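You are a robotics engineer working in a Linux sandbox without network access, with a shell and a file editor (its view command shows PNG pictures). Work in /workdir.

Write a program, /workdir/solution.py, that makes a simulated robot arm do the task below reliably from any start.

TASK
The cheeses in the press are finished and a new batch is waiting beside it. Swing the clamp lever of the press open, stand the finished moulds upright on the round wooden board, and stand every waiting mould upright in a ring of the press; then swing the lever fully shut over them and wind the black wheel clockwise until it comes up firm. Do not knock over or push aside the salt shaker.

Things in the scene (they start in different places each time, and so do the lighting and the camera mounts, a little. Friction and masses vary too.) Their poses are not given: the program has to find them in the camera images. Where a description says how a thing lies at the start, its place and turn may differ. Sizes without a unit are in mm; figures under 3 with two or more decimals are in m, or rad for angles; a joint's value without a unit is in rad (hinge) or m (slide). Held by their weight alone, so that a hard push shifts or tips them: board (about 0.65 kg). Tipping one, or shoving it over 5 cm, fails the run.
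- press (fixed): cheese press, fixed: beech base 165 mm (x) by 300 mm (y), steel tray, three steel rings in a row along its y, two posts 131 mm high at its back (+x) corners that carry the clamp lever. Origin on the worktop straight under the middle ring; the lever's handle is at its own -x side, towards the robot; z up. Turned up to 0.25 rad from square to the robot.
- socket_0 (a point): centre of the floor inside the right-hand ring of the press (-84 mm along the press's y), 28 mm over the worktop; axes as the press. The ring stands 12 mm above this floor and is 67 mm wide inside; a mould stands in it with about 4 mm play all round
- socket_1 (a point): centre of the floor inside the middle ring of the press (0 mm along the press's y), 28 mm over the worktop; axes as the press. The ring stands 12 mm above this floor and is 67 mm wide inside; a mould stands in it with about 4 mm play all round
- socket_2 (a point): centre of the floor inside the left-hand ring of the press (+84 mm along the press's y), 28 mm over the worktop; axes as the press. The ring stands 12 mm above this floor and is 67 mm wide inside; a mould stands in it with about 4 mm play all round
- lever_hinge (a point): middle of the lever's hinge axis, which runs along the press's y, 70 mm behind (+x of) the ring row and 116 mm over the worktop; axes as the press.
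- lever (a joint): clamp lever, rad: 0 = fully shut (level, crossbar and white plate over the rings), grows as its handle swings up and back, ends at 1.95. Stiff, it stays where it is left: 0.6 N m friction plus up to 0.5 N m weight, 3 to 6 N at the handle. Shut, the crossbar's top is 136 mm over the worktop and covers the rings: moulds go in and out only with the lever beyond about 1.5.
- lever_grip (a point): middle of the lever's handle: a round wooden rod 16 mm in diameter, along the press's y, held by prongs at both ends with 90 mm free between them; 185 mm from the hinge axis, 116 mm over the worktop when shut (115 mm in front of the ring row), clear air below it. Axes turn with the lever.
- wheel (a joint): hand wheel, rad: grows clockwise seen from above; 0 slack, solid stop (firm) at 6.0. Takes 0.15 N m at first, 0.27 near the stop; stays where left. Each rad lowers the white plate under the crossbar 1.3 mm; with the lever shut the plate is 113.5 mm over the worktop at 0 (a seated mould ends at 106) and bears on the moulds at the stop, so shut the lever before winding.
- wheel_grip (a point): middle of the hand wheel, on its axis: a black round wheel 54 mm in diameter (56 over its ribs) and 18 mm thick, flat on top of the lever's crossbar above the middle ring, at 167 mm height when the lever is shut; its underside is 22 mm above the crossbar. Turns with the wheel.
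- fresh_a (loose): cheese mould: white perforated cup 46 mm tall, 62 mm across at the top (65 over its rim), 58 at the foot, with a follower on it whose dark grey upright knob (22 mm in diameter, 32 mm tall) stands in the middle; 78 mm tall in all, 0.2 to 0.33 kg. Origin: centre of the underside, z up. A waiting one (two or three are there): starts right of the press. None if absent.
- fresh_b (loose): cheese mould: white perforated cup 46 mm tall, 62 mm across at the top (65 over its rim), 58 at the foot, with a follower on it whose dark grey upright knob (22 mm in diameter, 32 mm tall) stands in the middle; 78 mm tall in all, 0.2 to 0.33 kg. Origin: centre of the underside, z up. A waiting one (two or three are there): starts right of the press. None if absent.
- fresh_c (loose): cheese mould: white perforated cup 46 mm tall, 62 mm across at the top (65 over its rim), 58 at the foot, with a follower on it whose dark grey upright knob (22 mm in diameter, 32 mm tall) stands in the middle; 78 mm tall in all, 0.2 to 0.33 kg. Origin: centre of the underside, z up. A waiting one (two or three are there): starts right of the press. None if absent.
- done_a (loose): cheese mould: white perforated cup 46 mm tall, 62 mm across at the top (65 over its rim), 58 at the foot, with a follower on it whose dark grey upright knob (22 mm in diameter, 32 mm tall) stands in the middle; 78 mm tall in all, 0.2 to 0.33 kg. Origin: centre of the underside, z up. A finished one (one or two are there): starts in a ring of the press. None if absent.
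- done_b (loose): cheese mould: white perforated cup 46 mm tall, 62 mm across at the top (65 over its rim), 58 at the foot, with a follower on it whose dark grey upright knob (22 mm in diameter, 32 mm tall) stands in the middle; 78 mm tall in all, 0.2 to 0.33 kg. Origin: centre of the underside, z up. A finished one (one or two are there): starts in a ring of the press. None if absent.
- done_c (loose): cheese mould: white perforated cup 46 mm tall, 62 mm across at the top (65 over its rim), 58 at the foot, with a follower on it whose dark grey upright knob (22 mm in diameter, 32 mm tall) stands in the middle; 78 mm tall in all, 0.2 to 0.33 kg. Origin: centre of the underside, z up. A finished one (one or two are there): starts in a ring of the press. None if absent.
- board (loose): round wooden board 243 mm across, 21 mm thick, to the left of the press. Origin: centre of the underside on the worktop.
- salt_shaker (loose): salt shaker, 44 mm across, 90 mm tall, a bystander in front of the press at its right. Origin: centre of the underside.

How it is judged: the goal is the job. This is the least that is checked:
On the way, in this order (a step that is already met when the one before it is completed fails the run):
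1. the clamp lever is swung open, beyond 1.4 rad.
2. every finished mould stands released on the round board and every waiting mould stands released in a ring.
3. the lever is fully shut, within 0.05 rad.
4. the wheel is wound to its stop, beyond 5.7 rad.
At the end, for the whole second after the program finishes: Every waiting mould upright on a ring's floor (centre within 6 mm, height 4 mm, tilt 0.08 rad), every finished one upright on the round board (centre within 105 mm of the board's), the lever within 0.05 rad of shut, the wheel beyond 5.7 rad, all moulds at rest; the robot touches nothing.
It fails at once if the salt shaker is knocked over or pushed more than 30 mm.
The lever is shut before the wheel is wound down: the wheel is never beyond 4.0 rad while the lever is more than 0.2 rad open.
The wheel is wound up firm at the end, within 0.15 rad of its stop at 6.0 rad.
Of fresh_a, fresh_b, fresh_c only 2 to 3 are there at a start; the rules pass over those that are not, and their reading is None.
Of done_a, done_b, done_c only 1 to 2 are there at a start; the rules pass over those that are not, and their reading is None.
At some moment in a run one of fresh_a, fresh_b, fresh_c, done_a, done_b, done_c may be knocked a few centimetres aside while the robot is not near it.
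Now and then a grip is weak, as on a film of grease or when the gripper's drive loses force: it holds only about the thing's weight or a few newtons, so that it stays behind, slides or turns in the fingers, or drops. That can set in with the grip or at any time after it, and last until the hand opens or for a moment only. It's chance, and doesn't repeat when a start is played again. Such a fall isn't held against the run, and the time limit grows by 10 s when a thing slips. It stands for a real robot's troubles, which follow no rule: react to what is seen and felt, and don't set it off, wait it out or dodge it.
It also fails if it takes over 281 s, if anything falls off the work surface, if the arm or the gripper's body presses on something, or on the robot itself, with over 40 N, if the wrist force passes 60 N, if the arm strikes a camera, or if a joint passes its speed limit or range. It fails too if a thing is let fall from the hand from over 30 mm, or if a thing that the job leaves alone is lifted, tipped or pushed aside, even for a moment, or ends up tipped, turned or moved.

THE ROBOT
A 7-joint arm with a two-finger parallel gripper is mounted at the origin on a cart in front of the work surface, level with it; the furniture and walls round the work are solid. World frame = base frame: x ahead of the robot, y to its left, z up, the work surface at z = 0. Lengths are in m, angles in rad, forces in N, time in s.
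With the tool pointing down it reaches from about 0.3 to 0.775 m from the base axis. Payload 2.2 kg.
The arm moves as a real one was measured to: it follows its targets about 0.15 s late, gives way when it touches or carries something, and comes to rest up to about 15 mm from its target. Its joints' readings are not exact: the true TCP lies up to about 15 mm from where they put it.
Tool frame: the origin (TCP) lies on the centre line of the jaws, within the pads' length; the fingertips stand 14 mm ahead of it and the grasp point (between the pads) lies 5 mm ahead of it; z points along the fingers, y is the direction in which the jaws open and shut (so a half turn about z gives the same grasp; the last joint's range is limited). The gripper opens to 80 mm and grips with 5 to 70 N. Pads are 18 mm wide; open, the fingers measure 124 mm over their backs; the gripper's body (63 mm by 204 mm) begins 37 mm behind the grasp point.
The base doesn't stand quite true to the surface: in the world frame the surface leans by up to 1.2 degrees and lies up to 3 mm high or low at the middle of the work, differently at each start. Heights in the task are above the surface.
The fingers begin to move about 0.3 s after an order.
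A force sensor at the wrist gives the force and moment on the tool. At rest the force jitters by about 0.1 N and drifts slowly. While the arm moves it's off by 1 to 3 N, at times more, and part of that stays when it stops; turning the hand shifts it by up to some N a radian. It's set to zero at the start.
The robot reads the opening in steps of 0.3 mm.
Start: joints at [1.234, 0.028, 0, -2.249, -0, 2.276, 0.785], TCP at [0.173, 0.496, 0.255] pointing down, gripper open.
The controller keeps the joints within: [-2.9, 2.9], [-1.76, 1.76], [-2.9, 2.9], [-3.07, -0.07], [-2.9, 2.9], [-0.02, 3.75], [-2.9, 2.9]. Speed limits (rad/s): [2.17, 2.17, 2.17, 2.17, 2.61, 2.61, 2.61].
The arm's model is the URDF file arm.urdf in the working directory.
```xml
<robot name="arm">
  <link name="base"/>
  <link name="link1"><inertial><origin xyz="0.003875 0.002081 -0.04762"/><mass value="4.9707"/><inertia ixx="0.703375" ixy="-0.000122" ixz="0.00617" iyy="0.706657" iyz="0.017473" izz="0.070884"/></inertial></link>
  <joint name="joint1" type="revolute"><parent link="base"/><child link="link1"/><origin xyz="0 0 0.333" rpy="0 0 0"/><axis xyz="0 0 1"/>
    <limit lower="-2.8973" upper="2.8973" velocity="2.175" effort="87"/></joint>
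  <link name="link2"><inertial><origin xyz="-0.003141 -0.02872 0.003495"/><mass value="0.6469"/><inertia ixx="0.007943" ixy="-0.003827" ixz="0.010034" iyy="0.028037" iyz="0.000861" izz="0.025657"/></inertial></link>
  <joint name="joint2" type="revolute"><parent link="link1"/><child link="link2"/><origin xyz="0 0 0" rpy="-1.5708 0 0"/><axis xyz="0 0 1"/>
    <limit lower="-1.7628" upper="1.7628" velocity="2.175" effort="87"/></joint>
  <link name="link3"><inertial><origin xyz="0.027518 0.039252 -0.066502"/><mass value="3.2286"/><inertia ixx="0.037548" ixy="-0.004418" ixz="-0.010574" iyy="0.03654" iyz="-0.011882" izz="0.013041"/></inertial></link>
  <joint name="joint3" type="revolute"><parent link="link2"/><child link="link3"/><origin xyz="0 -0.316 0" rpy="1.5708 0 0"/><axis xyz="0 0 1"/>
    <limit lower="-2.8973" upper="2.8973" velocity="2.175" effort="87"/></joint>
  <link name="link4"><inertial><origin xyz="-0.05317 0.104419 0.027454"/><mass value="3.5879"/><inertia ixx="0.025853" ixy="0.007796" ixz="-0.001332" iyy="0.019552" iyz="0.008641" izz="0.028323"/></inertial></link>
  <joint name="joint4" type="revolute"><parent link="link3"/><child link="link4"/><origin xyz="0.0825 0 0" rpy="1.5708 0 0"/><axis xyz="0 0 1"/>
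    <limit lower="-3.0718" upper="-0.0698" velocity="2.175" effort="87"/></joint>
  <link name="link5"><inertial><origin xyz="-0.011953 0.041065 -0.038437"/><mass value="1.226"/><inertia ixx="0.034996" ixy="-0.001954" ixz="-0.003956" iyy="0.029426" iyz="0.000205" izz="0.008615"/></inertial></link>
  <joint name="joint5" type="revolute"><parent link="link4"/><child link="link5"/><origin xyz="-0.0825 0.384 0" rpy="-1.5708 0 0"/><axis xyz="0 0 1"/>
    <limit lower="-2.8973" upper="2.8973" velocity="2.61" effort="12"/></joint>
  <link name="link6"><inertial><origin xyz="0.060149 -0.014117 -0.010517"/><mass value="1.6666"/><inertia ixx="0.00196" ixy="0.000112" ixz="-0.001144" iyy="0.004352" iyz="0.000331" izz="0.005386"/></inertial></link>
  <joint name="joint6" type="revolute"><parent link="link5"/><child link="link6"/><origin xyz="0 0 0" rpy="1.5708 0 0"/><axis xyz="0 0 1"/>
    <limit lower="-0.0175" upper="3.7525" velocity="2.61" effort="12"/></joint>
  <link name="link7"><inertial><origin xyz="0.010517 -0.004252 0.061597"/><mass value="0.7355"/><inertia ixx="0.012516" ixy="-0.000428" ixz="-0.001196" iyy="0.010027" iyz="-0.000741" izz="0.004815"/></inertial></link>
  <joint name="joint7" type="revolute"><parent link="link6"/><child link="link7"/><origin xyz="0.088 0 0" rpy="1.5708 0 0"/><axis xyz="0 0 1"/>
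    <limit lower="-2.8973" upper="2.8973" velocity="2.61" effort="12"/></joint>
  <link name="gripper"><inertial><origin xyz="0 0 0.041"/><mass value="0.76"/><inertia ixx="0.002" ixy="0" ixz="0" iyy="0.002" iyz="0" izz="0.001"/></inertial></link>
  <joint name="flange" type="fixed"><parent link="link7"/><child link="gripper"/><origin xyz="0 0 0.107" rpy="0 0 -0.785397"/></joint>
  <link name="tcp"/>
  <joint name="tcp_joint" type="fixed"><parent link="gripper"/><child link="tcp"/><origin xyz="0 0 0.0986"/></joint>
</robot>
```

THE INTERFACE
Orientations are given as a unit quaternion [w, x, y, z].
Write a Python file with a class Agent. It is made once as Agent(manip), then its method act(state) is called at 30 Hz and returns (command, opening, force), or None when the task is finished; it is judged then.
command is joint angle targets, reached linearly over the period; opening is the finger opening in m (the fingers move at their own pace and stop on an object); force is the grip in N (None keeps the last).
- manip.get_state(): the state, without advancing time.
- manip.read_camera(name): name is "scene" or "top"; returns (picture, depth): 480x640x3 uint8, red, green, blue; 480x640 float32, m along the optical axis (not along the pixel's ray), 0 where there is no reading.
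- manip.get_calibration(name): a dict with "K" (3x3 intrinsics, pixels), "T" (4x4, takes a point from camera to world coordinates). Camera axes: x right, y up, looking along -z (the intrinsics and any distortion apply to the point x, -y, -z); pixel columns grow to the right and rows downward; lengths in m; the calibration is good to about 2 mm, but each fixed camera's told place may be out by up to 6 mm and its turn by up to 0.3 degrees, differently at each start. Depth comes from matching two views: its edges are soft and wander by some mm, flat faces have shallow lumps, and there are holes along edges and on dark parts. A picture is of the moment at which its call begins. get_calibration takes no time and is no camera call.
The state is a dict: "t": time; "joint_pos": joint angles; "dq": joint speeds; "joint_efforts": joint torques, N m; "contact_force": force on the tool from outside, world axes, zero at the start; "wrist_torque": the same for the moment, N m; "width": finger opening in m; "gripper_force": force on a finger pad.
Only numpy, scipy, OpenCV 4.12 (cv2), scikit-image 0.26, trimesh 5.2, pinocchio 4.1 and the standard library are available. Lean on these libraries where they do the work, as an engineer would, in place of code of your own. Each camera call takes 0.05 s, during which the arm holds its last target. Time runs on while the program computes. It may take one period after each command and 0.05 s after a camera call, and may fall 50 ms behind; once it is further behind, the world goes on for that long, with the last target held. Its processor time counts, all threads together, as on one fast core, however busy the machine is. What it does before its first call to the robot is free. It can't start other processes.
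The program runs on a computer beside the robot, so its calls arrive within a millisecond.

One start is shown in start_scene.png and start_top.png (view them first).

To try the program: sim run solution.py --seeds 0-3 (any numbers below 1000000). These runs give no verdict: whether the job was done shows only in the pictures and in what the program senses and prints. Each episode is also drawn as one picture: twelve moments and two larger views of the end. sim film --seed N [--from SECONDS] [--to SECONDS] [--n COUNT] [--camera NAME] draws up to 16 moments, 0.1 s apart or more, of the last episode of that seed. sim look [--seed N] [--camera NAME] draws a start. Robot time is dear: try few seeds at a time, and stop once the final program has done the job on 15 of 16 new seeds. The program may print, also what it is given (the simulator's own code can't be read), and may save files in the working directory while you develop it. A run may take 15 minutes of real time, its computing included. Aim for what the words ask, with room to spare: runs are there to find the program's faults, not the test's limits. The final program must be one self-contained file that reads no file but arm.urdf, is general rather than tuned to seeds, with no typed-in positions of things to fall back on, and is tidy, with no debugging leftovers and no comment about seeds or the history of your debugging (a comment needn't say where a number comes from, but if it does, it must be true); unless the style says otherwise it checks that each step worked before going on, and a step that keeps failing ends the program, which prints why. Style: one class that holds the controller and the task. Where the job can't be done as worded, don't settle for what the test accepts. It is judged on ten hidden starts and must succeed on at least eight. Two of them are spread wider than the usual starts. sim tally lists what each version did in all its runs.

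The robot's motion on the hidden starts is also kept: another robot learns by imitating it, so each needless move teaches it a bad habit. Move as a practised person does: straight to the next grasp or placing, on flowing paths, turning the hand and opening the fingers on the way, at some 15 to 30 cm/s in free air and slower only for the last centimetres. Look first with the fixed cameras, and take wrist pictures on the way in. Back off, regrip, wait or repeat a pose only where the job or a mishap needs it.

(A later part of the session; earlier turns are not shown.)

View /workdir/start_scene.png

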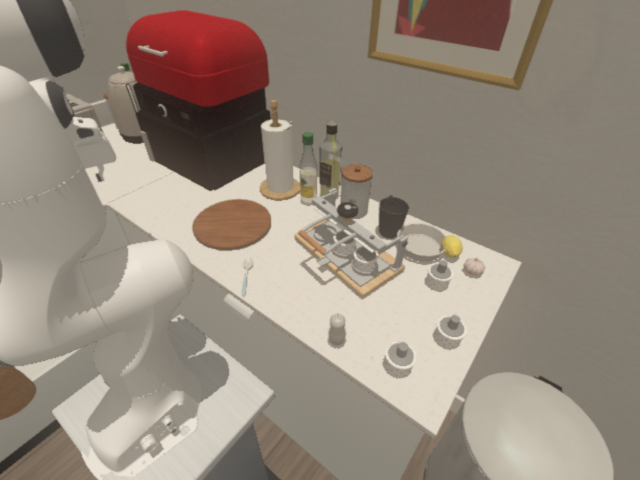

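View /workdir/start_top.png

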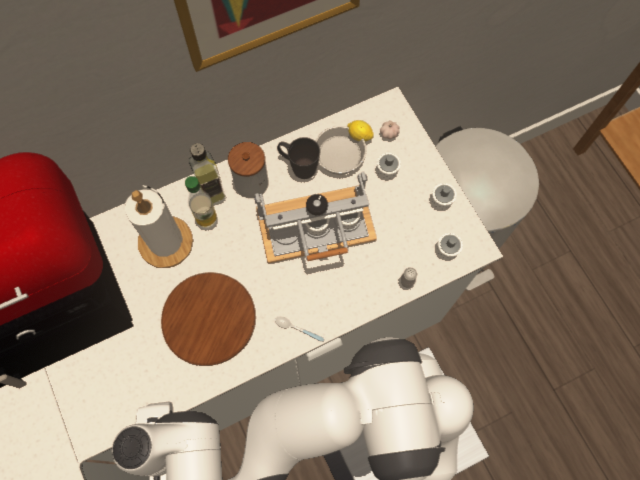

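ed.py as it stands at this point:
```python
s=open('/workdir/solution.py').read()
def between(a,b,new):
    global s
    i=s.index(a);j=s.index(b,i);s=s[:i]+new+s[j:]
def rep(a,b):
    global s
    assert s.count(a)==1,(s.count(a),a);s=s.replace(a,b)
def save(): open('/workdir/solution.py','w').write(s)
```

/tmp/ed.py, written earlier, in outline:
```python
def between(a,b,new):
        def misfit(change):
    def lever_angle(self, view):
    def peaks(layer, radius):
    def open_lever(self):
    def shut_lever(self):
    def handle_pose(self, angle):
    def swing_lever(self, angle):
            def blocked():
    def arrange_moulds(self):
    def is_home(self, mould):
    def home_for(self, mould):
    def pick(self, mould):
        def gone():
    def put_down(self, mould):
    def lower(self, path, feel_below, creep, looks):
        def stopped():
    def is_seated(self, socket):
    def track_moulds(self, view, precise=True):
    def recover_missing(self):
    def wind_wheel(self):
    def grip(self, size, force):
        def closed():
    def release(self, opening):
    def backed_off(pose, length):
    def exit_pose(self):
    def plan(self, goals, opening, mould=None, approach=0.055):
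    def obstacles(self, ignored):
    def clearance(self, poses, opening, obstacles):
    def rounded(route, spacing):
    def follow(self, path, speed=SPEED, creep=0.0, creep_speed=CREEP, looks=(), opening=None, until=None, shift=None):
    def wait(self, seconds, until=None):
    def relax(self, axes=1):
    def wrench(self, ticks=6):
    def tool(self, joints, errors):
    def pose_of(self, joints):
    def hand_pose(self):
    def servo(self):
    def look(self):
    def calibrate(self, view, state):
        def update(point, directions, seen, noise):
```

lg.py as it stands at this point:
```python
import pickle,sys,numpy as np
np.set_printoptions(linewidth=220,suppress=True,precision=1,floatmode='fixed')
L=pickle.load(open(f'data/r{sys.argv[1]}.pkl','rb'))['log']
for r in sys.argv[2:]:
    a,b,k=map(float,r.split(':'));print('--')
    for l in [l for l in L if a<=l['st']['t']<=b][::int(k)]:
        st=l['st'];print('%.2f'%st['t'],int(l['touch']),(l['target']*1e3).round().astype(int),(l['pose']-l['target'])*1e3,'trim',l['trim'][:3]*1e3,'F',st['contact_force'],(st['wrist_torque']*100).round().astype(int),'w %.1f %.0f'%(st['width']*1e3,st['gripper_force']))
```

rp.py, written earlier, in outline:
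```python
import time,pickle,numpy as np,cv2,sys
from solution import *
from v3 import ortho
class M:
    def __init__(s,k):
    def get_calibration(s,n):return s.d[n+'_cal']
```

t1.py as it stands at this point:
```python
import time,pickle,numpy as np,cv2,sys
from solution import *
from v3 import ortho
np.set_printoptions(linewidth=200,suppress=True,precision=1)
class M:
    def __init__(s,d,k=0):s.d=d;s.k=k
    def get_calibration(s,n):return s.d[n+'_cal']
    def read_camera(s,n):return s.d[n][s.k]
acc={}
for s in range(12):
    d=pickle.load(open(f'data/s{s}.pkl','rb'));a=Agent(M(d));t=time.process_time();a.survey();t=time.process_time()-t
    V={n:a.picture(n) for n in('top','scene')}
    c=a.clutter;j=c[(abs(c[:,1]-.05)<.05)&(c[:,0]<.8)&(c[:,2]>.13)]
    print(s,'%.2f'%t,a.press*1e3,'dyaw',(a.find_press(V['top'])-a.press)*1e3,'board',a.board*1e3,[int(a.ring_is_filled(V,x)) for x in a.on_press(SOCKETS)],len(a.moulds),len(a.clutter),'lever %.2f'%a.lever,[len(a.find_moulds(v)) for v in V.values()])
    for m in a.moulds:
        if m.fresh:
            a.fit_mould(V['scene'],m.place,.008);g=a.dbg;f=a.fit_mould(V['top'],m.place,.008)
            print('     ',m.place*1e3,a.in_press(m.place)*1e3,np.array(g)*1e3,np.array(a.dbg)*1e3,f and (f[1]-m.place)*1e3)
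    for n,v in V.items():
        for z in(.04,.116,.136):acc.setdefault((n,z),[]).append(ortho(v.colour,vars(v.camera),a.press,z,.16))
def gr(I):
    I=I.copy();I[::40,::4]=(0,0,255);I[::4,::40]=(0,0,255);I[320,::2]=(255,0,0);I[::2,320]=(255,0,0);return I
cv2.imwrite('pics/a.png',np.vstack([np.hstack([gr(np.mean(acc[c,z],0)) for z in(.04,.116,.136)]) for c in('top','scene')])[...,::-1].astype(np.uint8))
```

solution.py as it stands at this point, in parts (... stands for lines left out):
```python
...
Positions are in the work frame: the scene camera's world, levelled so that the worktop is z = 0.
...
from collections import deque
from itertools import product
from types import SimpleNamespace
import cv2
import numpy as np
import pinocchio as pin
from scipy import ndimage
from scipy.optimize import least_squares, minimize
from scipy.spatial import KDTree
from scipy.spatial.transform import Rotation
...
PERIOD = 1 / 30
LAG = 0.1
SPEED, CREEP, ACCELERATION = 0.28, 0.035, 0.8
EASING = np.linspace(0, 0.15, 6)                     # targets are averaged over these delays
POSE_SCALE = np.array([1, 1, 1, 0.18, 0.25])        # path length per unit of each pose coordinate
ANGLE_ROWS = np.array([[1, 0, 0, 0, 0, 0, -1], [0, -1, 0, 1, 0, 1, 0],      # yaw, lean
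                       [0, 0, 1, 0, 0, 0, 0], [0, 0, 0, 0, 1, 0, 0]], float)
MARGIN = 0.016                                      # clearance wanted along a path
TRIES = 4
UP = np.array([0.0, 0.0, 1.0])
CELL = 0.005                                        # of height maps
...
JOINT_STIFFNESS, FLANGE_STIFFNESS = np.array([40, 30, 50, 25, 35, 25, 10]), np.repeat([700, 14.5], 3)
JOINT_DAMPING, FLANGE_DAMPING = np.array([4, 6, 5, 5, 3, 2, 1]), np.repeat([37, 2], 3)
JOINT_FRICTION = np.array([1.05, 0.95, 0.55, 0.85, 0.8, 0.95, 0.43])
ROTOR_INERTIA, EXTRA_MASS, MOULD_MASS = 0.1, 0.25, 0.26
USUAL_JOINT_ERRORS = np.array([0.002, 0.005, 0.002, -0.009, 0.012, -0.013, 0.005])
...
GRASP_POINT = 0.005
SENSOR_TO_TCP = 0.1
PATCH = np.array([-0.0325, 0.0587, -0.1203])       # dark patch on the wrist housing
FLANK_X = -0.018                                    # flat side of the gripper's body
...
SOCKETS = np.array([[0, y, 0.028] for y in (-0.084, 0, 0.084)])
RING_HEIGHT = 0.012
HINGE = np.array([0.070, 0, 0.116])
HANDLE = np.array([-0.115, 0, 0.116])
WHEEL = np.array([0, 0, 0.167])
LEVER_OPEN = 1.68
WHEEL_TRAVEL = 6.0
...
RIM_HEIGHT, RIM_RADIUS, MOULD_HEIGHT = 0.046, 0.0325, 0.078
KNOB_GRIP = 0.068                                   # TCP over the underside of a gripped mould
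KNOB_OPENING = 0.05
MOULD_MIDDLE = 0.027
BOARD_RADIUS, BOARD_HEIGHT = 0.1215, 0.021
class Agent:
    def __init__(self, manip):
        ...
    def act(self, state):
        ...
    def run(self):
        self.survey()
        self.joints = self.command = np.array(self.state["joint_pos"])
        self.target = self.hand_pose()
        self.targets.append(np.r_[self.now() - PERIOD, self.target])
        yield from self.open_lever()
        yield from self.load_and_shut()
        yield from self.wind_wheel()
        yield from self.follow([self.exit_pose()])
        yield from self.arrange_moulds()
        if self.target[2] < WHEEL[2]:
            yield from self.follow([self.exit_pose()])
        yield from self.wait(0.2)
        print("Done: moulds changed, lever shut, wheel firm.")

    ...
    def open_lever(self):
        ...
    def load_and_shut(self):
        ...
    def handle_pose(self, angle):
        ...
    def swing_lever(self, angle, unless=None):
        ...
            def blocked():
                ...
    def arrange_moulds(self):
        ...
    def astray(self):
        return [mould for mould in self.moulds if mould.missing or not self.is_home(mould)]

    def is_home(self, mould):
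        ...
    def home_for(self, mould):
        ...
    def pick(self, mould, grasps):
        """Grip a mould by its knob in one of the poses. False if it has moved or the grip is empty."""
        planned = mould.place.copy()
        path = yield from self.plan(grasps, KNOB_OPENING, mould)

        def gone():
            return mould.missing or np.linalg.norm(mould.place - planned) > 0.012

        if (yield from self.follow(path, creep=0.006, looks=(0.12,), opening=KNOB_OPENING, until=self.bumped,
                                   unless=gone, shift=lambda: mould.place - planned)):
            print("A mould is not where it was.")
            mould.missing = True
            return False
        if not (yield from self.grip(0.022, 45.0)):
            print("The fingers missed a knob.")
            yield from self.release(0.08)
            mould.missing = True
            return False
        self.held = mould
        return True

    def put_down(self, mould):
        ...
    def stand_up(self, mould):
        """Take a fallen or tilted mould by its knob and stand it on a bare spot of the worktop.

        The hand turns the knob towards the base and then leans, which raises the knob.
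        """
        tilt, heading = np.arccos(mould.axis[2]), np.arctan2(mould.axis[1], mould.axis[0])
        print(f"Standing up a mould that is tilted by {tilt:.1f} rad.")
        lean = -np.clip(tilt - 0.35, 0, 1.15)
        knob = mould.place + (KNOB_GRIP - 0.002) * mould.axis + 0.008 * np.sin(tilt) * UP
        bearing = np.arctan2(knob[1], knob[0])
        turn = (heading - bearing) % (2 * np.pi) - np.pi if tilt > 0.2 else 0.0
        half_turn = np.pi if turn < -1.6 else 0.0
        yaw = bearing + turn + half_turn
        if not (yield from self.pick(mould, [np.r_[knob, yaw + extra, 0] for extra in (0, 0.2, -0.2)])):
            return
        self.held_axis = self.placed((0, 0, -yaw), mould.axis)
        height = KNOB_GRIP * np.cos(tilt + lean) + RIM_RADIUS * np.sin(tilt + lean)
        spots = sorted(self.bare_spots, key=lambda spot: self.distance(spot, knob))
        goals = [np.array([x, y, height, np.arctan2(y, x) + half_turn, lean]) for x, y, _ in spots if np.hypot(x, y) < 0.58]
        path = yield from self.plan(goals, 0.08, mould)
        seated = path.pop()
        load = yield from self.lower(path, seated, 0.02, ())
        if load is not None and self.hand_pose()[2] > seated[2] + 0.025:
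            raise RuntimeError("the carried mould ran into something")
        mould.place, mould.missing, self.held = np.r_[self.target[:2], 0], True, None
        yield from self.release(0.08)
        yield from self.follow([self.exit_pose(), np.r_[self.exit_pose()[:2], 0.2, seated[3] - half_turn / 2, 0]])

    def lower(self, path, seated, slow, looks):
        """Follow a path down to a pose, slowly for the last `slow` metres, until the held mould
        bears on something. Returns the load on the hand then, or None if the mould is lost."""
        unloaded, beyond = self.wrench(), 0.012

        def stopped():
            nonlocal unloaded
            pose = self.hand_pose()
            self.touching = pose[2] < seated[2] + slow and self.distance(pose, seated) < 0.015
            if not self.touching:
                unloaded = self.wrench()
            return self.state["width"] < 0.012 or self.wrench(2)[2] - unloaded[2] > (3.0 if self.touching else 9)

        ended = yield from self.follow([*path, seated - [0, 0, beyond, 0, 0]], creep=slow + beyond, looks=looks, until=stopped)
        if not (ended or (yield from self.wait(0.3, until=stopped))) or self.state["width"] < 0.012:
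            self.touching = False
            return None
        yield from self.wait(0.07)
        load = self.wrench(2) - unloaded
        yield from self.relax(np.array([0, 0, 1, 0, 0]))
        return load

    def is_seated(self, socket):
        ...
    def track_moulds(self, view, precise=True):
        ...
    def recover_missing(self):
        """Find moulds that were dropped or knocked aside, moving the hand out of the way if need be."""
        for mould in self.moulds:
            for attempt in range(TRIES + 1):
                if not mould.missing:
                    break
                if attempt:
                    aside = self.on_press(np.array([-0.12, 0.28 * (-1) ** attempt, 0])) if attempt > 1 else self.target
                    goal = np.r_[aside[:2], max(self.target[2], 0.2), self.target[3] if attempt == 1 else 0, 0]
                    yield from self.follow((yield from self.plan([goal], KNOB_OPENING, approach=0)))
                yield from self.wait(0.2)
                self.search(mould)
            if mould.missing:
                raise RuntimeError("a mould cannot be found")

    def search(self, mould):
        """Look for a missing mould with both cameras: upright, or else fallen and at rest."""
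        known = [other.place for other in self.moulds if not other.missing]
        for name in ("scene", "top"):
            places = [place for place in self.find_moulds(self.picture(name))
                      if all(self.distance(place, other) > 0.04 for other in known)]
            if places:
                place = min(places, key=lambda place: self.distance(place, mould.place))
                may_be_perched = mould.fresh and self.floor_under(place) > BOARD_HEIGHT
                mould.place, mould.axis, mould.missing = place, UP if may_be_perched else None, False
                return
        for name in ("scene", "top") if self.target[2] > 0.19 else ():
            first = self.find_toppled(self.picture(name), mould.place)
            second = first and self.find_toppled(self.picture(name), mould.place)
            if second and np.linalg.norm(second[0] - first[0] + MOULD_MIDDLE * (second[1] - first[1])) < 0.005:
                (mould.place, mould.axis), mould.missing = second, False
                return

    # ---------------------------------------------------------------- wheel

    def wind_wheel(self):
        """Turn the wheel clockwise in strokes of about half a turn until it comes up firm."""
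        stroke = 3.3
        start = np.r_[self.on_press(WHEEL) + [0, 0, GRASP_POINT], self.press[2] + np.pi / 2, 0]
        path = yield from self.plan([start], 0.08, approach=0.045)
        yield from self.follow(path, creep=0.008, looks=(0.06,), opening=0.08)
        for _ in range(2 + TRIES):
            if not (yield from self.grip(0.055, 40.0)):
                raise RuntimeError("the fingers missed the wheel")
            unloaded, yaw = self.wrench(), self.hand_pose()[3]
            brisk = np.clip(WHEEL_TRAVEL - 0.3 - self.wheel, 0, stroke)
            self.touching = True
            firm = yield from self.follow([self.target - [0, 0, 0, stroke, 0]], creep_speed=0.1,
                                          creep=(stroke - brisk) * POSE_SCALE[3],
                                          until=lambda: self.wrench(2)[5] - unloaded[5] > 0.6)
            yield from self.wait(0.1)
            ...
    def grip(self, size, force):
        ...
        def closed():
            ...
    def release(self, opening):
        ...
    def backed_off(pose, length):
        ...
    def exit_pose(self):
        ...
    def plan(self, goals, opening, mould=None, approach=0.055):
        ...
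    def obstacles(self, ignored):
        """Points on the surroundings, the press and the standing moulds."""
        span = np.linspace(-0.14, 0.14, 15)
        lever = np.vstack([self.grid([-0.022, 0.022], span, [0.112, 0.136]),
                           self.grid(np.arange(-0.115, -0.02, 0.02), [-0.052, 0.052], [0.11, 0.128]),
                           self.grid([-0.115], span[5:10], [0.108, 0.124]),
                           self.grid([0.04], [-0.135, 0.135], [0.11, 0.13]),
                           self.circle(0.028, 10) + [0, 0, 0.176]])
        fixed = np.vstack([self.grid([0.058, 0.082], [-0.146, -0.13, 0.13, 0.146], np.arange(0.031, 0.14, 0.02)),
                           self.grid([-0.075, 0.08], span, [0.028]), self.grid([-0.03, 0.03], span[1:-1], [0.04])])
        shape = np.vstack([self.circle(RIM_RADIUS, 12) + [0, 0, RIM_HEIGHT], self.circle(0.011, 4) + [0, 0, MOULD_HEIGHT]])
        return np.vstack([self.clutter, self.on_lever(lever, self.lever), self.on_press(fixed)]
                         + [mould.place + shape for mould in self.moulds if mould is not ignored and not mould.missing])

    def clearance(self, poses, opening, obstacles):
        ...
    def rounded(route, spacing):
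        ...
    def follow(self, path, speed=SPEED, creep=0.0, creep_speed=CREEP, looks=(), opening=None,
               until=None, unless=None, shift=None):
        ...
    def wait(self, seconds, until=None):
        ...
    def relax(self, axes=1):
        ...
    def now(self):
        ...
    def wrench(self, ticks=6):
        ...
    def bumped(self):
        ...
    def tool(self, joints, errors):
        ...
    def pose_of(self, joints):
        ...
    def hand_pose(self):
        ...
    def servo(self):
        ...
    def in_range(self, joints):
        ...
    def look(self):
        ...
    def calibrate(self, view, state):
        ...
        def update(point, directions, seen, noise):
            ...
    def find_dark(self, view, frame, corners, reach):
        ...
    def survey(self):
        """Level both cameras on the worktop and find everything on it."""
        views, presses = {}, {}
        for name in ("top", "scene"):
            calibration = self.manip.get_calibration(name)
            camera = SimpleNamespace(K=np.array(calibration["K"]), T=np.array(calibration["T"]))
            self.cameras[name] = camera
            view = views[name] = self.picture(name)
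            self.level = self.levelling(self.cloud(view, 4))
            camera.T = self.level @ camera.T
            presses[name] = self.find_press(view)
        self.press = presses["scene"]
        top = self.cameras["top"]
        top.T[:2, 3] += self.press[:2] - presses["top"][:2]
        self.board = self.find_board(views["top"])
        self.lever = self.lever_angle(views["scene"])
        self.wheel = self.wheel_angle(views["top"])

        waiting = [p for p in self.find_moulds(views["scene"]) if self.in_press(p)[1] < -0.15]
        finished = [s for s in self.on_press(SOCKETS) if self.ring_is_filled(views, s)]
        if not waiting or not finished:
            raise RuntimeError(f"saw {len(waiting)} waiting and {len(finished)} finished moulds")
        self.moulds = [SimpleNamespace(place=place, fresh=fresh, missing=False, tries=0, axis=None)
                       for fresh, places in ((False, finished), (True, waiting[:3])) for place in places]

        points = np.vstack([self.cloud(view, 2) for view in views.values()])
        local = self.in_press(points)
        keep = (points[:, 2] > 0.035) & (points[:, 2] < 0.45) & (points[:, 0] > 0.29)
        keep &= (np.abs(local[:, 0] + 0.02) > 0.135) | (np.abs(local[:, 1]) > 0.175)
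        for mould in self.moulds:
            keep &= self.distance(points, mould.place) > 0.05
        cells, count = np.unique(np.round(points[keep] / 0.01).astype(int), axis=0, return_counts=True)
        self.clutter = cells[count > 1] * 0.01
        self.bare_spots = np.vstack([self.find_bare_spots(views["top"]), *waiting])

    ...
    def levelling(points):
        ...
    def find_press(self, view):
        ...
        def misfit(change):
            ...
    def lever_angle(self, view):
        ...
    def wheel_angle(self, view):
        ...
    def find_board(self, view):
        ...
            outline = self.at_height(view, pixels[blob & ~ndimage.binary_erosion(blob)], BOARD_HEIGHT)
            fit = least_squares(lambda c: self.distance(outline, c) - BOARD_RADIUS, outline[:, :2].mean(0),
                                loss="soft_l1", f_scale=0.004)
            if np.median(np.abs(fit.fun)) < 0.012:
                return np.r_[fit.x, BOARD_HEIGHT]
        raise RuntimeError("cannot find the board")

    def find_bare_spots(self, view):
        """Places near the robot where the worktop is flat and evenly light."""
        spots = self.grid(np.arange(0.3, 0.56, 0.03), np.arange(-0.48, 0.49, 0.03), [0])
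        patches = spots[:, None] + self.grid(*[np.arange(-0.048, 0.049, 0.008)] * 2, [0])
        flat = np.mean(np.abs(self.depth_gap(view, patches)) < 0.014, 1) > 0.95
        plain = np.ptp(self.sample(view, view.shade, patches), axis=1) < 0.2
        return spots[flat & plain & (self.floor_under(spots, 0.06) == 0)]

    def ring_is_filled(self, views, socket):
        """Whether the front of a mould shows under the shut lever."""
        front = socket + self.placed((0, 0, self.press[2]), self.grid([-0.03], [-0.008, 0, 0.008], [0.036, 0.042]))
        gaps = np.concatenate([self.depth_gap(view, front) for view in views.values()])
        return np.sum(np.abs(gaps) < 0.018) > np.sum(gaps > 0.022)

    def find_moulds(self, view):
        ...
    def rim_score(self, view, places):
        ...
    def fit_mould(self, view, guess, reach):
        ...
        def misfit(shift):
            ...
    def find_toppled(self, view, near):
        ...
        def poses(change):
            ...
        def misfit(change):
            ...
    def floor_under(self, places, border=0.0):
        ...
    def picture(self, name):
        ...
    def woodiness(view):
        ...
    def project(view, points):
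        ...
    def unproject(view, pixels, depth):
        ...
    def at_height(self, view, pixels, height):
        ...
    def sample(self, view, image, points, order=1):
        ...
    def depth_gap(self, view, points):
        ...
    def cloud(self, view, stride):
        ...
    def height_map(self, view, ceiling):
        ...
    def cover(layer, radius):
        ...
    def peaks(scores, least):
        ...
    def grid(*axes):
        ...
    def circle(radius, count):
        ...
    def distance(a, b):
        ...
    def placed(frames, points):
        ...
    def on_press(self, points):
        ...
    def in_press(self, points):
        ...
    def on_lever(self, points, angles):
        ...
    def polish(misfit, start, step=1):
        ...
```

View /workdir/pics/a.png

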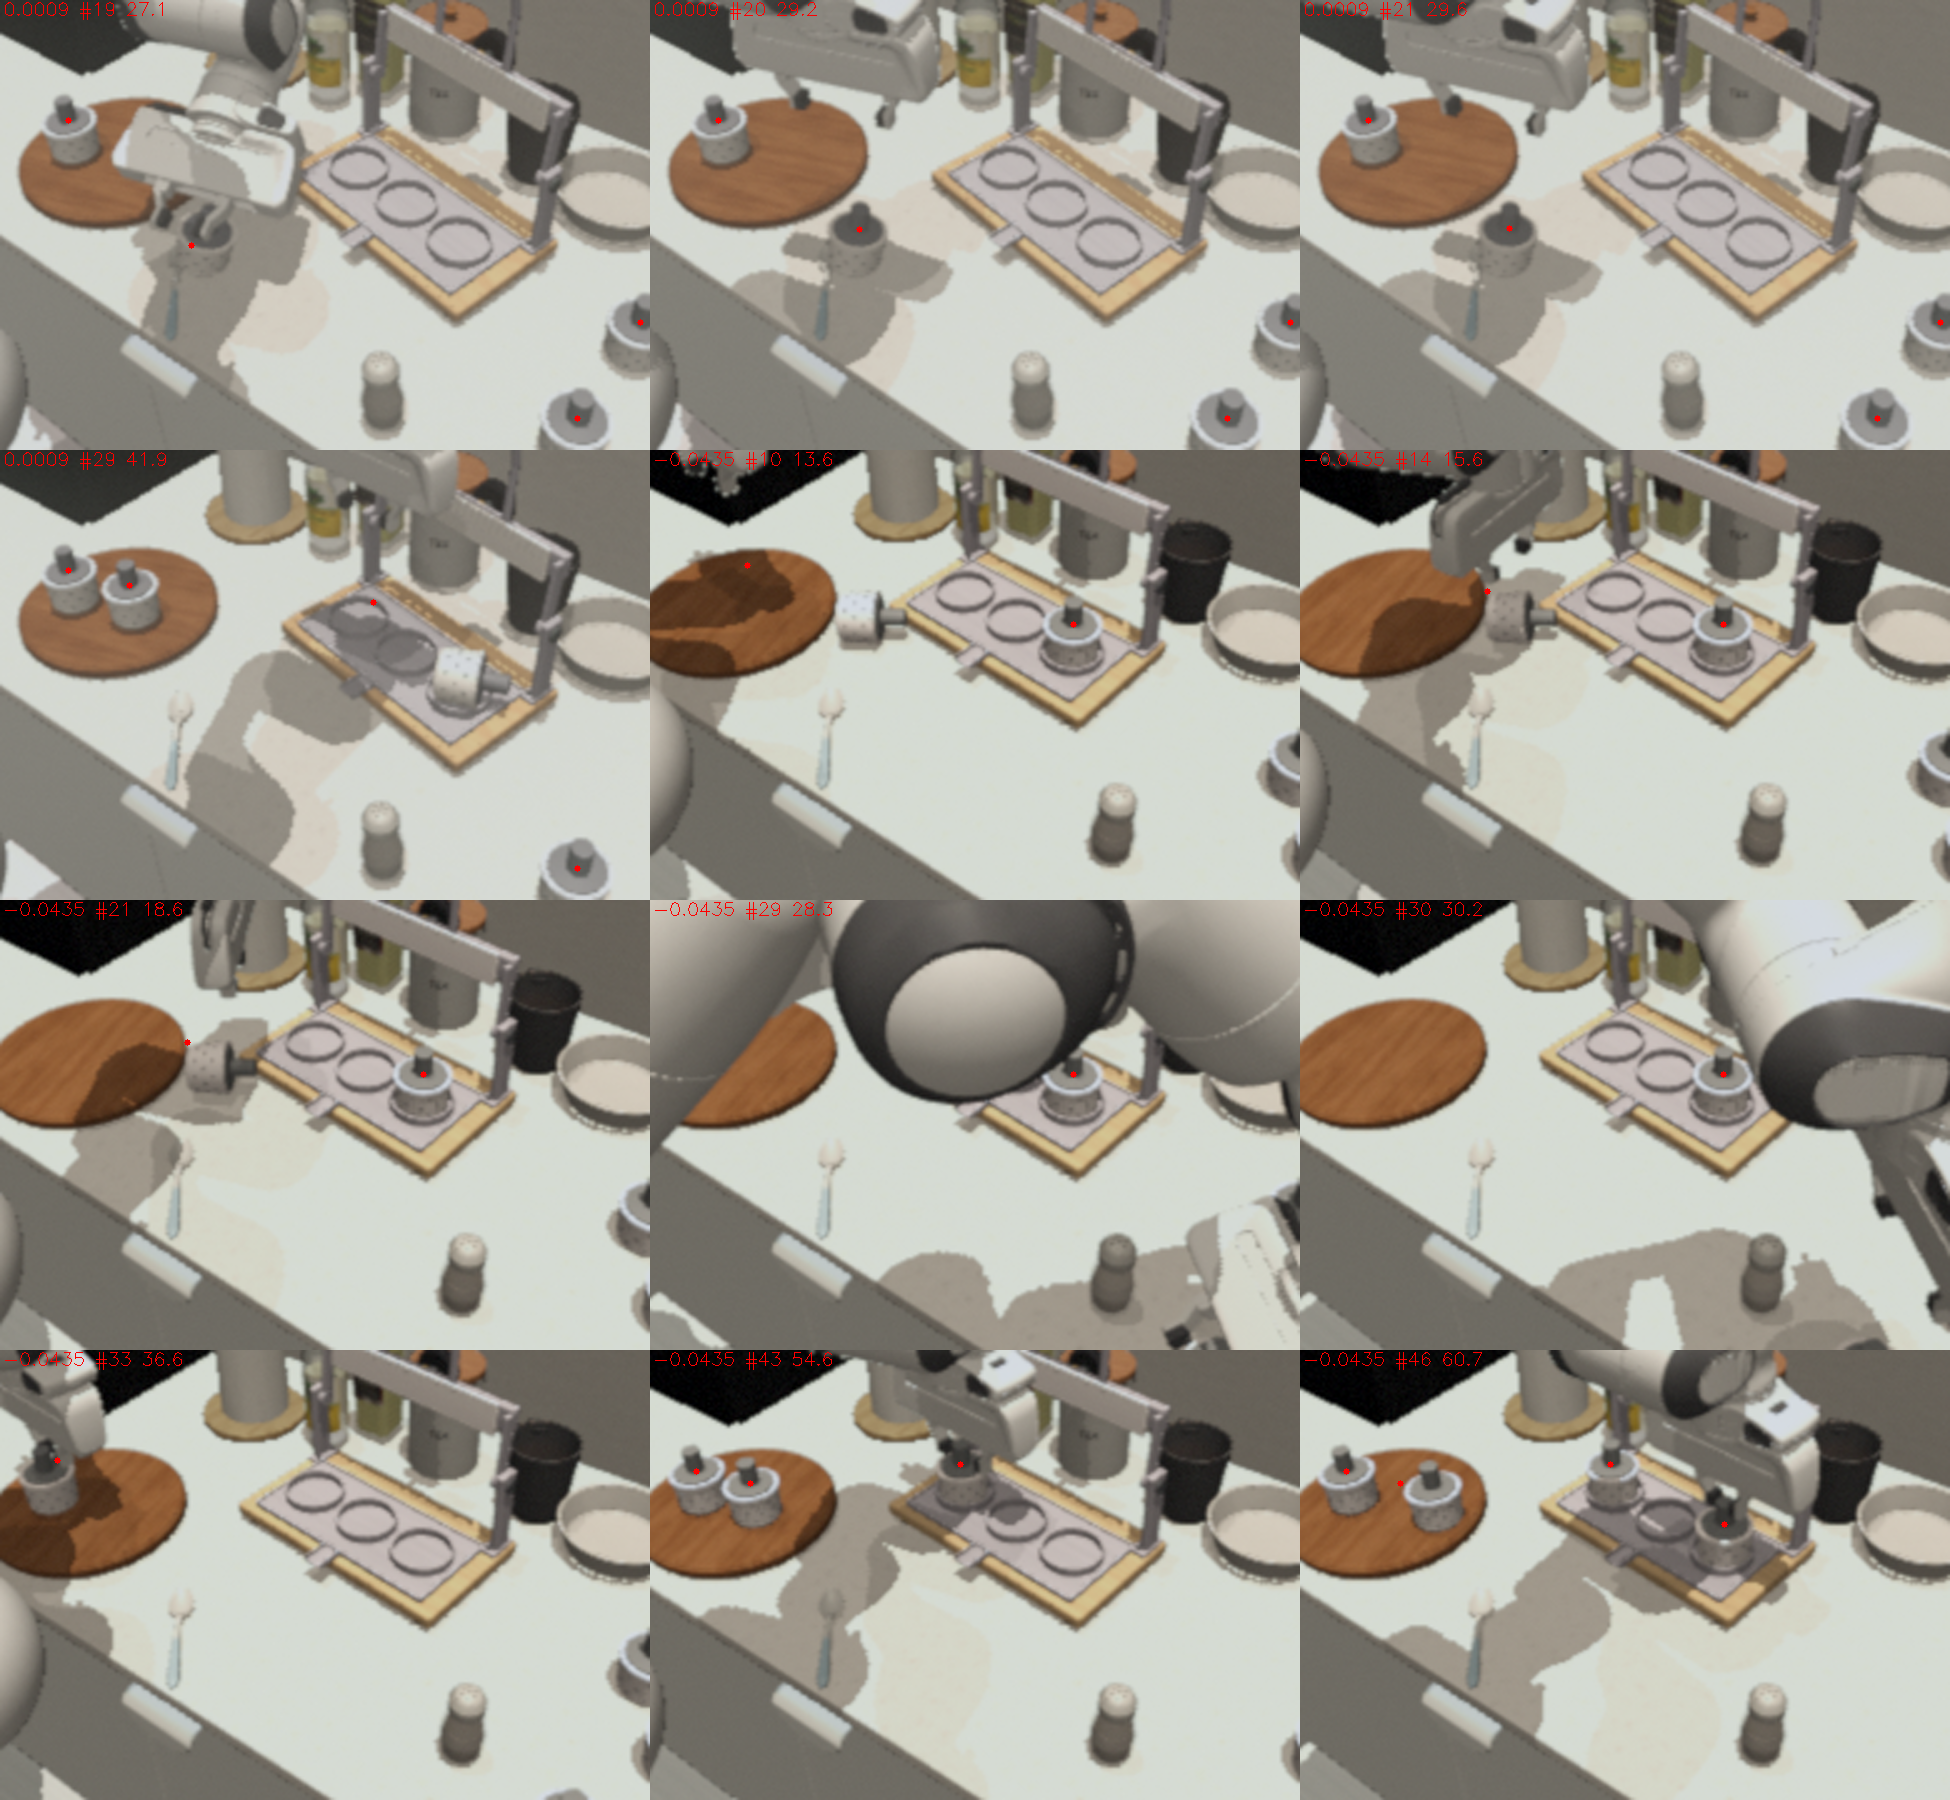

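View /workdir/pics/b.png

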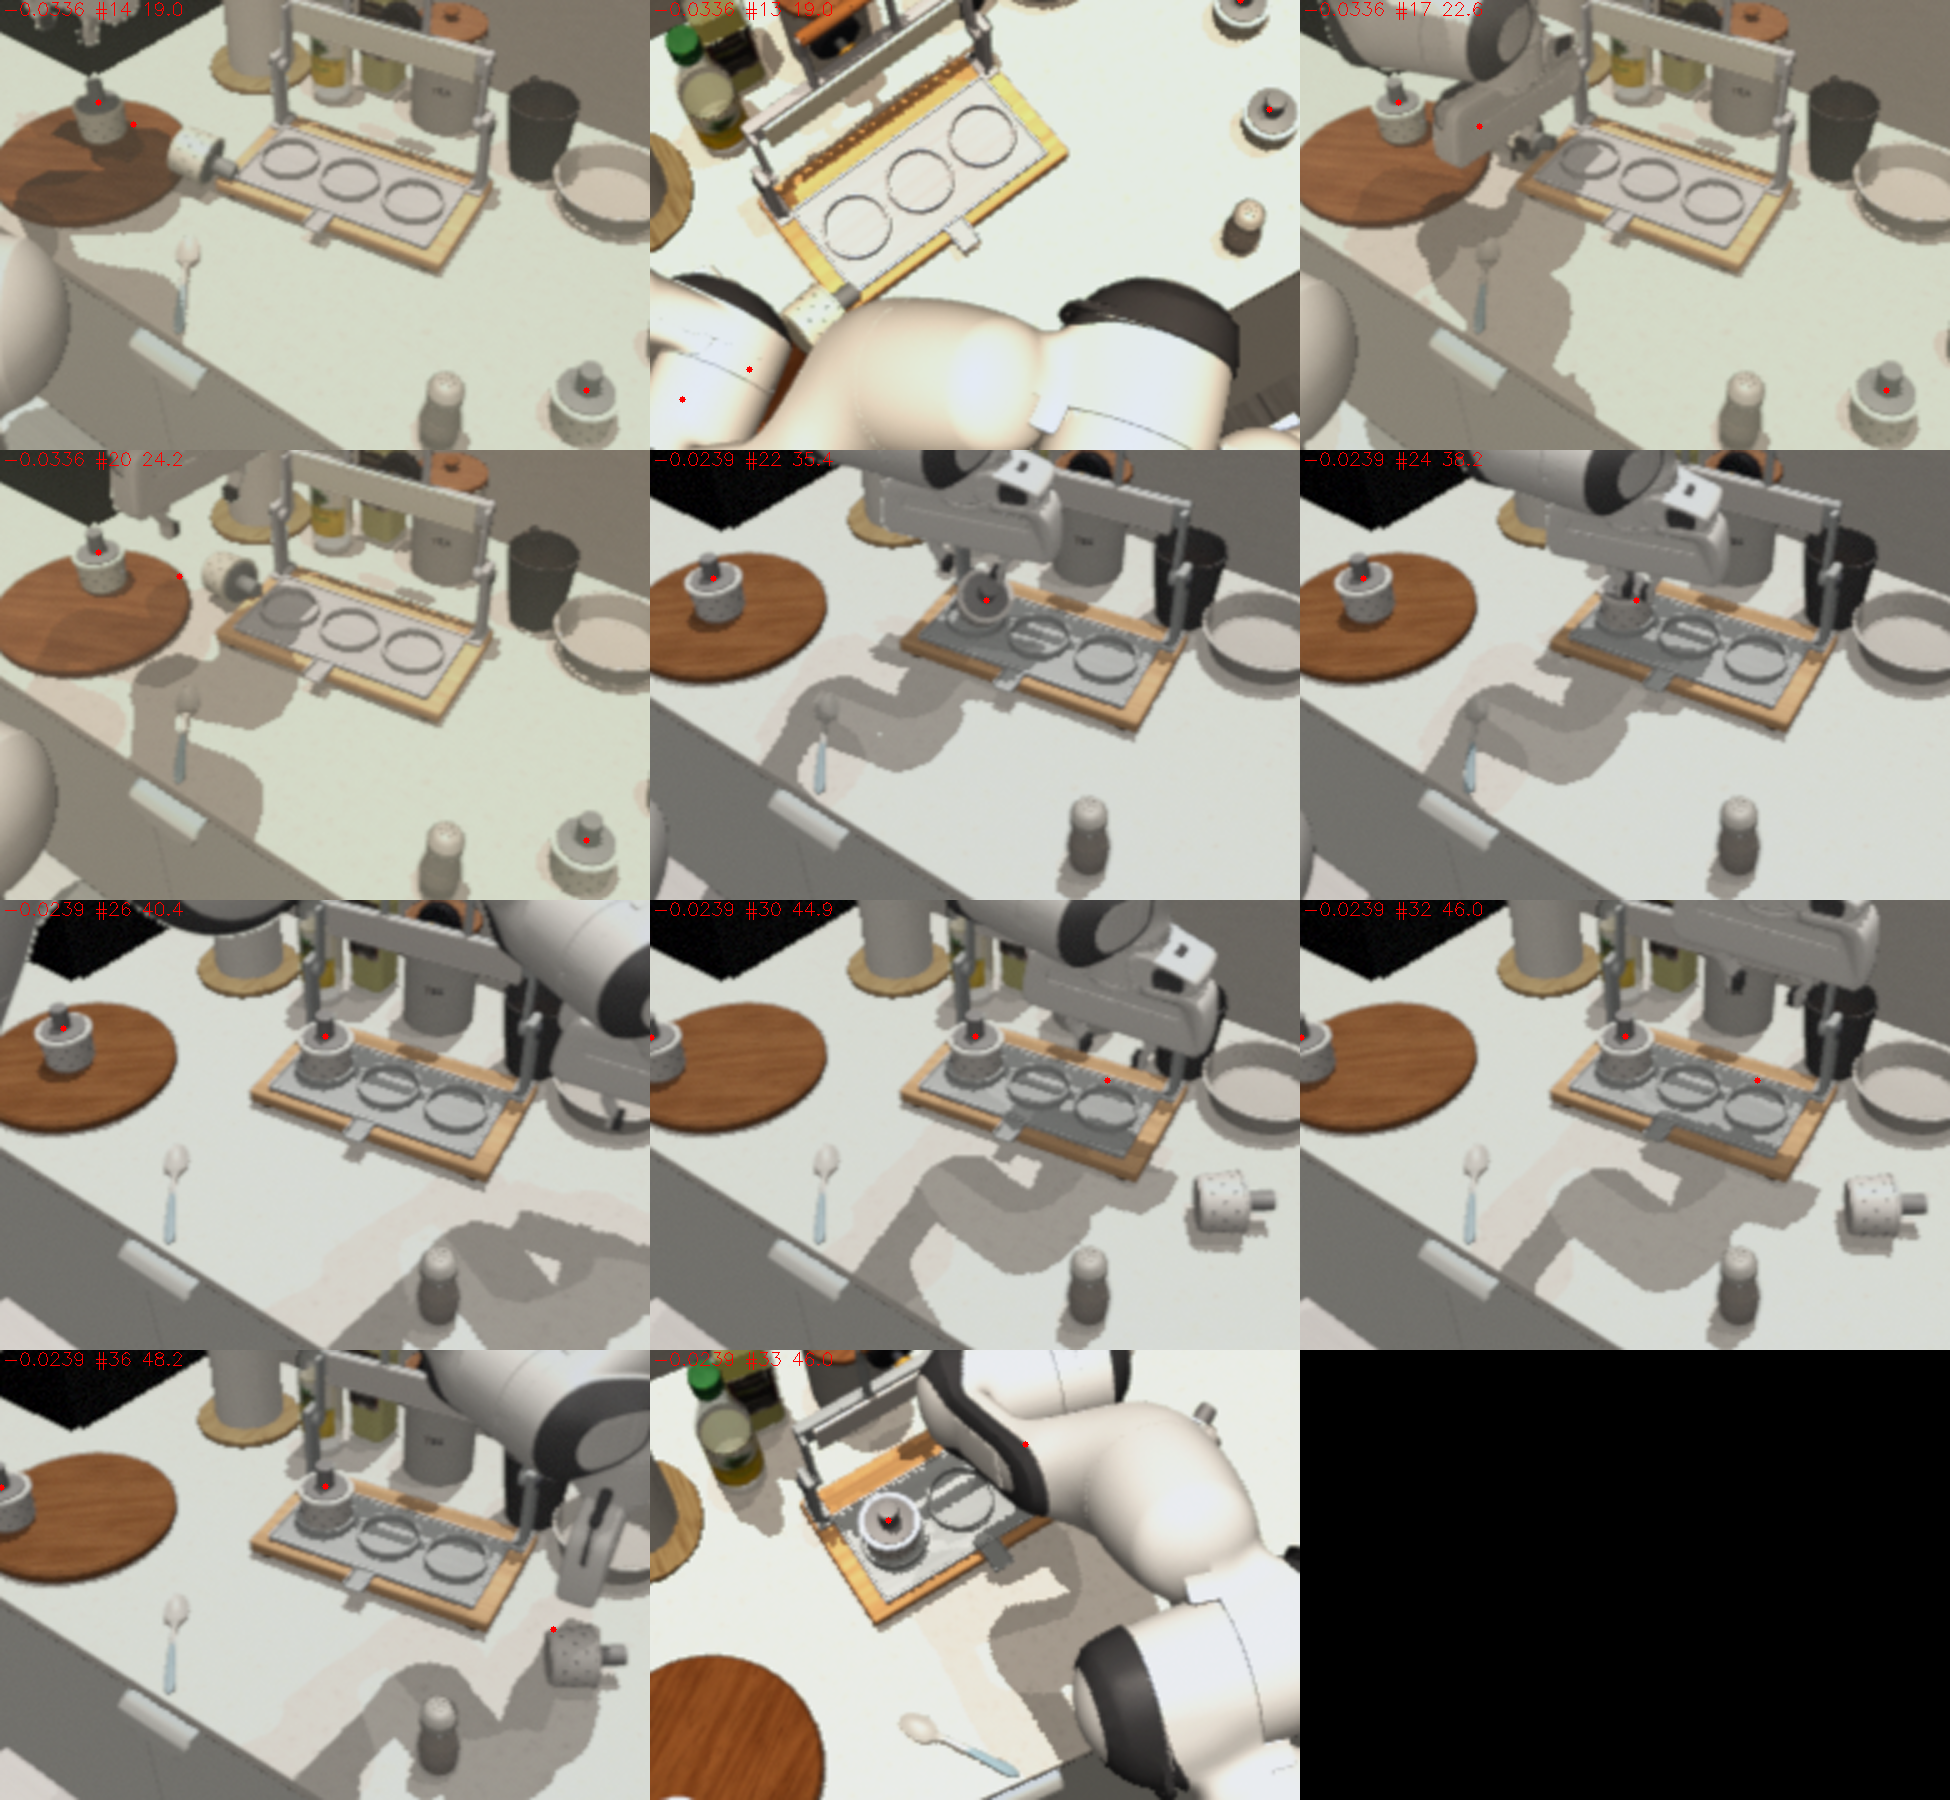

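```bash
cd /workdir; export OMP_NUM_THREADS=1 OPENBLAS_NUM_THREADS=1; python3 - <<'E'
from ed import *
between("    def find_bare_spots","    def ring_is_filled",'''    def find_bare_spots(self, views):
        """Places near the robot where both cameras see the worktop flat and evenly light."""
        spots = self.grid(np.arange(0.3, 0.52, 0.025), np.arange(-0.4, 0.41, 0.025), [0])
        patch = self.grid(*[np.arange(-0.054, 0.055, 0.006)] * 2, [0])
        patches = spots[:, None] + patch[np.linalg.norm(patch, axis=1) < 0.056]
        bare = self.floor_under(spots, 0.06) == 0
        for view in views.values():
            bare &= np.mean(np.abs(self.depth_gap(view, patches)) < 0.014, 1) > 0.95
            bare &= np.ptp(self.sample(view, view.shade, patches), axis=1) < 0.14
        return spots[bare]

''')
rep('self.find_bare_spots(views["top"])','self.find_bare_spots(views)')
rep("if np.hypot(x, y) < 0.58]","\n                 if np.hypot(x, y) < 0.7 + 0.14 * lean]")
rep("for x, y, _ in spots \n","for x, y, _ in spots\n")
rep("self.lower(path, seated, 0.02, ())","self.lower(path, seated, 0.02, speed=0.2)")
rep("def lower(self, path, seated, slow, looks):","def lower(self, path, seated, slow, looks=(), speed=SPEED):")
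rep("        ended = yield from self.follow([*path, seated - [0, 0, beyond, 0, 0]], creep=slow + beyond, looks=looks, until=stopped)","        path = [*path, seated - [0, 0, beyond, 0, 0]]\n        ended = yield from self.follow(path, speed, creep=slow + beyond, looks=looks, until=stopped)")
rep("(0, 0.2, -0.2)","(0, 0.25, -0.25, 0.5, -0.5)")
rep("if mould.missing or not self.is_home(mould)]","if mould.missing or mould.axis is not None or not self.is_home(mould)]")
between("        if (yield from self.follow(path, creep=0.006","        if not (yield from self.grip(0.022",'''        stopped = yield from self.follow(path, creep=0.006, looks=(0.12,), opening=KNOB_OPENING, until=self.bumped,
                                         unless=gone, shift=lambda: mould.place - planned)
        if gone() or (stopped and self.hand_pose()[2] > path[-1][2] + 0.005):
            print("A mould is not where it was.")
            mould.missing = True
            return False
''')
rep('''                yield from self.wait(0.2)
                self.search(mould)
''','''                yield from self.search(mould)
''')
between("    def search","    # ------",'''    def search(self, mould):
        """Watch a missing mould until two sightings agree, which shows that it is at rest."""
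        knob = None
        for _ in range(2 * TRIES):
            sighting = self.sight(mould)
            if sighting is None:
                return
            mould.place, mould.axis = sighting
            before, knob = knob, mould.place + RIM_HEIGHT * (UP if mould.axis is None else mould.axis)
            if before is not None and np.linalg.norm(knob - before) < 0.003:
                mould.missing = False
                return
            yield from self.wait(0.15 if mould.axis is None else 0.4)

    def sight(self, mould):
        """(place, axis) of a missing mould, or None. Fallen ones are sought only with the hand raised."""
        known = [other.place for other in self.moulds if not other.missing]
        views = []
        for name in ("scene", "top"):
            views.append(self.picture(name))
            places = [place for place in self.find_moulds(views[-1])
                      if all(self.distance(place, other) > 0.04 for other in known)]
            if places:
                place = min(places, key=lambda place: self.distance(place, mould.place))
                may_be_perched = mould.fresh and self.floor_under(place) > BOARD_HEIGHT
                return place, UP if may_be_perched else None
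        if self.target[2] < 0.19:
            return None
        return self.find_toppled(views[0], mould.place) or self.find_toppled(views[1], mould.place)

''')
rep("self.grid([-0.075, 0.08], span, [0.028]),","self.grid([-0.075, 0.08], span, [0.026]), self.grid([-0.05, 0, 0.05], [-0.14, 0.14], [0.026]),\n                          ")
save()
E
python3 lg.py -0.0435 59.6:60.8:2
cat > t8.py <<'E'
from rp import *
for k in('0.0009','-0.0336'):
    m=M(k);a=Agent(m);a.survey();a.lever=1.67;m.i=len(m.F)-1;f=m.F[-1];a.target=m.d['log'][-1]['target']
    for x,p in zip(a.moulds,f['moulds']):x.place=p
    mo=min(a.moulds,key=lambda x:a.distance(x.place,a.target));mo.missing=True
    mo.place,mo.axis=a.find_toppled(a.picture(f['name']),mo.place);mo.missing=False;print(a.in_press(mo.place)*1e3,a.in_press(mo.place+.066*mo.axis)*1e3,a.target)
    try: next(a.stand_up(mo))
    except RuntimeError as e:print(e)
    print(a.dbg[0],a.dbg[1]*1e3,np.array(a.dbg[2])*1e3,a.dbg[3]*100)
exec(open('t1.py').read().split('acc={}')[0])
for s in range(12):
    a=Agent(M(pickle.load(open(f'data/s{s}.pkl','rb'))));a.survey();a.lever=1.68;a.held=1;a.held_axis=np.array([-1.,0,0]);o=a.obstacles(None)
    ok=[(round(x*100),round(y*100)) for x,y,_ in a.bare_spots if np.hypot(x,y)<.54 and a.clearance(np.array([[x,y,.075,np.arctan2(y,x),-1.15]]),.08,o)>.015]
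    print(s,len(a.bare_spots),len(ok),ok[:12])
E
python3 t8.py
```

```text
--
59.62 0 [ 542 -148  140 -102    0] [ -6.2 -26.7  -2.4   6.3   1.7] trim [-1.9  1.7  1.2] F [-0.7  0.9 -1.0] [-5 -8  1] w 21.2 45
59.69 0 [ 547 -130  141 -102    0] [ -6.4 -26.0  -2.5   6.5   0.2] trim [-1.9  1.7  1.2] F [ 0.5 -0.1 -1.9] [-2 -4  0] w 21.2 45
59.76 0 [ 551 -112  143 -102    0] [ -6.6 -25.6  -2.5   6.5  -1.4] trim [-2.0  1.6  1.2] F [ 0.6 -1.0 -2.8] [-2 -7 -1] w 21.2 45
59.83 0 [ 559  -81  145 -102    0] [-10.3 -38.4  -2.2   6.5  -1.7] trim [-2.0  1.6  1.2] F [ 0.6 -0.5 -1.7] [-2 -3  0] w 21.2 45
59.94 0 [ 564  -65  143 -102    0] [ -6.5 -23.5   2.0   6.3  -1.9] trim [-2.0  1.6  1.2] F [ 1.4  2.0 -2.0] [ 25 -12   0] w 21.2 45
60.01 0 [ 567  -53  140 -102    0] [ -6.1 -21.0   6.4   6.3  -1.3] trim [-1.9  1.6  1.1] F [ 0.2  0.6 -1.9] [-5  4 -1] w 21.2 45
60.08 0 [ 569  -44  134 -102    0] [ -4.6 -14.6  10.6   6.3  -0.5] trim [-1.9  1.6  1.0] F [-0.4  0.8 -2.3] [ 8 -6  0] w 21.2 45
60.14 0 [ 570  -39  127 -102    0] [-2.9 -7.0 13.5  7.5  0.8] trim [-1.9  1.6  0.9] F [1.1 0.2 0.2] [15 -5  0] w 23.2 0
60.21 0 [ 571  -37  121 -102    0] [-1.2 -1.3 14.3  8.3  2.6] trim [-1.9  1.4  0.7] F [1.8 0.8 1.2] [14 -7  0] w 28.9 0
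60.27 0 [ 571  -36  115 -102    0] [-0.2  1.5 12.2  8.4  3.7] trim [-1.9  1.2  0.5] F [0.6 0.3 0.8] [ 4 -6  3] w 35.3 0
60.34 0 [ 571  -36  112 -102    0] [0.0 1.6 8.2 8.1 3.3] trim [-1.9  1.1  0.3] F [ 0.7 -0.5 -0.4] [-3 -5  2] w 39.0 0
60.41 1 [ 571  -36  110 -102    0] [-0.3  0.5  5.2  8.0  2.6] trim [-1.9  1.1  0.2] F [ 0.6 -1.2 -1.2] [-6 -2  0] w 36.3 0
60.48 1 [ 571  -36  107 -102    0] [-0.4  0.1  5.1  7.5  2.3] trim [-1.9  1.1  0.2] F [ 0.5 -0.6 -0.1] [-6 -3  0] w 30.6 0
60.54 1 [ 571  -36  105 -102    0] [-0.3  0.1  6.5  7.5  2.9] trim [-1.9  1.1  0.2] F [ 0.4 -1.0  0.4] [-12  -5   1] w 24.2 0
60.61 1 [ 571  -36  105 -102    0] [-0.1  0.0  6.1  7.5  4.1] trim [-1.9  1.1  0.2] F [-1.3  0.1  5.3] [ 8 26  1] w 20.8 45
60.67 1 [ 571  -36  108 -102    0] [0.0 0.0 3.7 7.4 4.4] trim [-1.9  1.1  0.2] F [-0.7 -0.3  3.7] [ 1 24  0] w 20.8 45
60.74 1 [ 571  -36  109 -102    0] [0.1 0.0 2.6 7.5 4.7] trim [-1.9  1.1  0.2] F [ 0.9 -0.3 -1.7] [  2 -12  -1] w 20.8 45
[-15.0 -64.2  54.0] [  21.1 -119.1   59.7] [ 0.6  0.0  0.2 -0.1  0.0]
Standing up a mould that is tilted by 1.5 rad.
there is no clear path for the hand
14 -9.578803347635022 [ -9.9  -8.8  -9.9  -7.5 -18.1] [[ 57.9   4.9  20.0  -5.5   0.0]
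 [ 57.9   4.9  25.0  -5.5   0.0]
 [ 51.1   6.4  25.0 244.7   0.0]
 [ 56.2 -13.9  12.3 244.7   0.0]
 [ 56.2 -13.9   6.8 244.7   0.0]]
[ 27.5 213.8  26.0] [  8.7 150.6  28.7] [0.5 0.2 0.2 1.6 0.0]
Standing up a mould that is tilted by 1.5 rad.
there is no clear path for the hand
14 -17.55718460651626 [-26.4 -29.4 -24.3 -17.2 -12.6] [[ 47.4  19.3  20.0 157.3   0.0]
 [ 47.4  19.3  25.0 157.3   0.0]
 [ 54.5  20.8   9.2  92.4   0.0]
 [ 54.5  20.8   3.7  92.4   0.0]]
0 26 0 []
1 24 1 [(35, -38)]
2 29 0 []
3 14 0 []
4 20 1 [(35, -40)]
5 36 0 []
6 11 0 []
7 31 0 []
8 25 6 [(35, -7), (38, -10), (40, -10), (43, -10), (48, -17), (50, -17)]
9 40 8 [(35, -38), (38, -38), (40, -35), (40, -32), (43, -30), (45, -25), (45, -22), (48, -22)]
10 24 0 []
11 4 0 []
```

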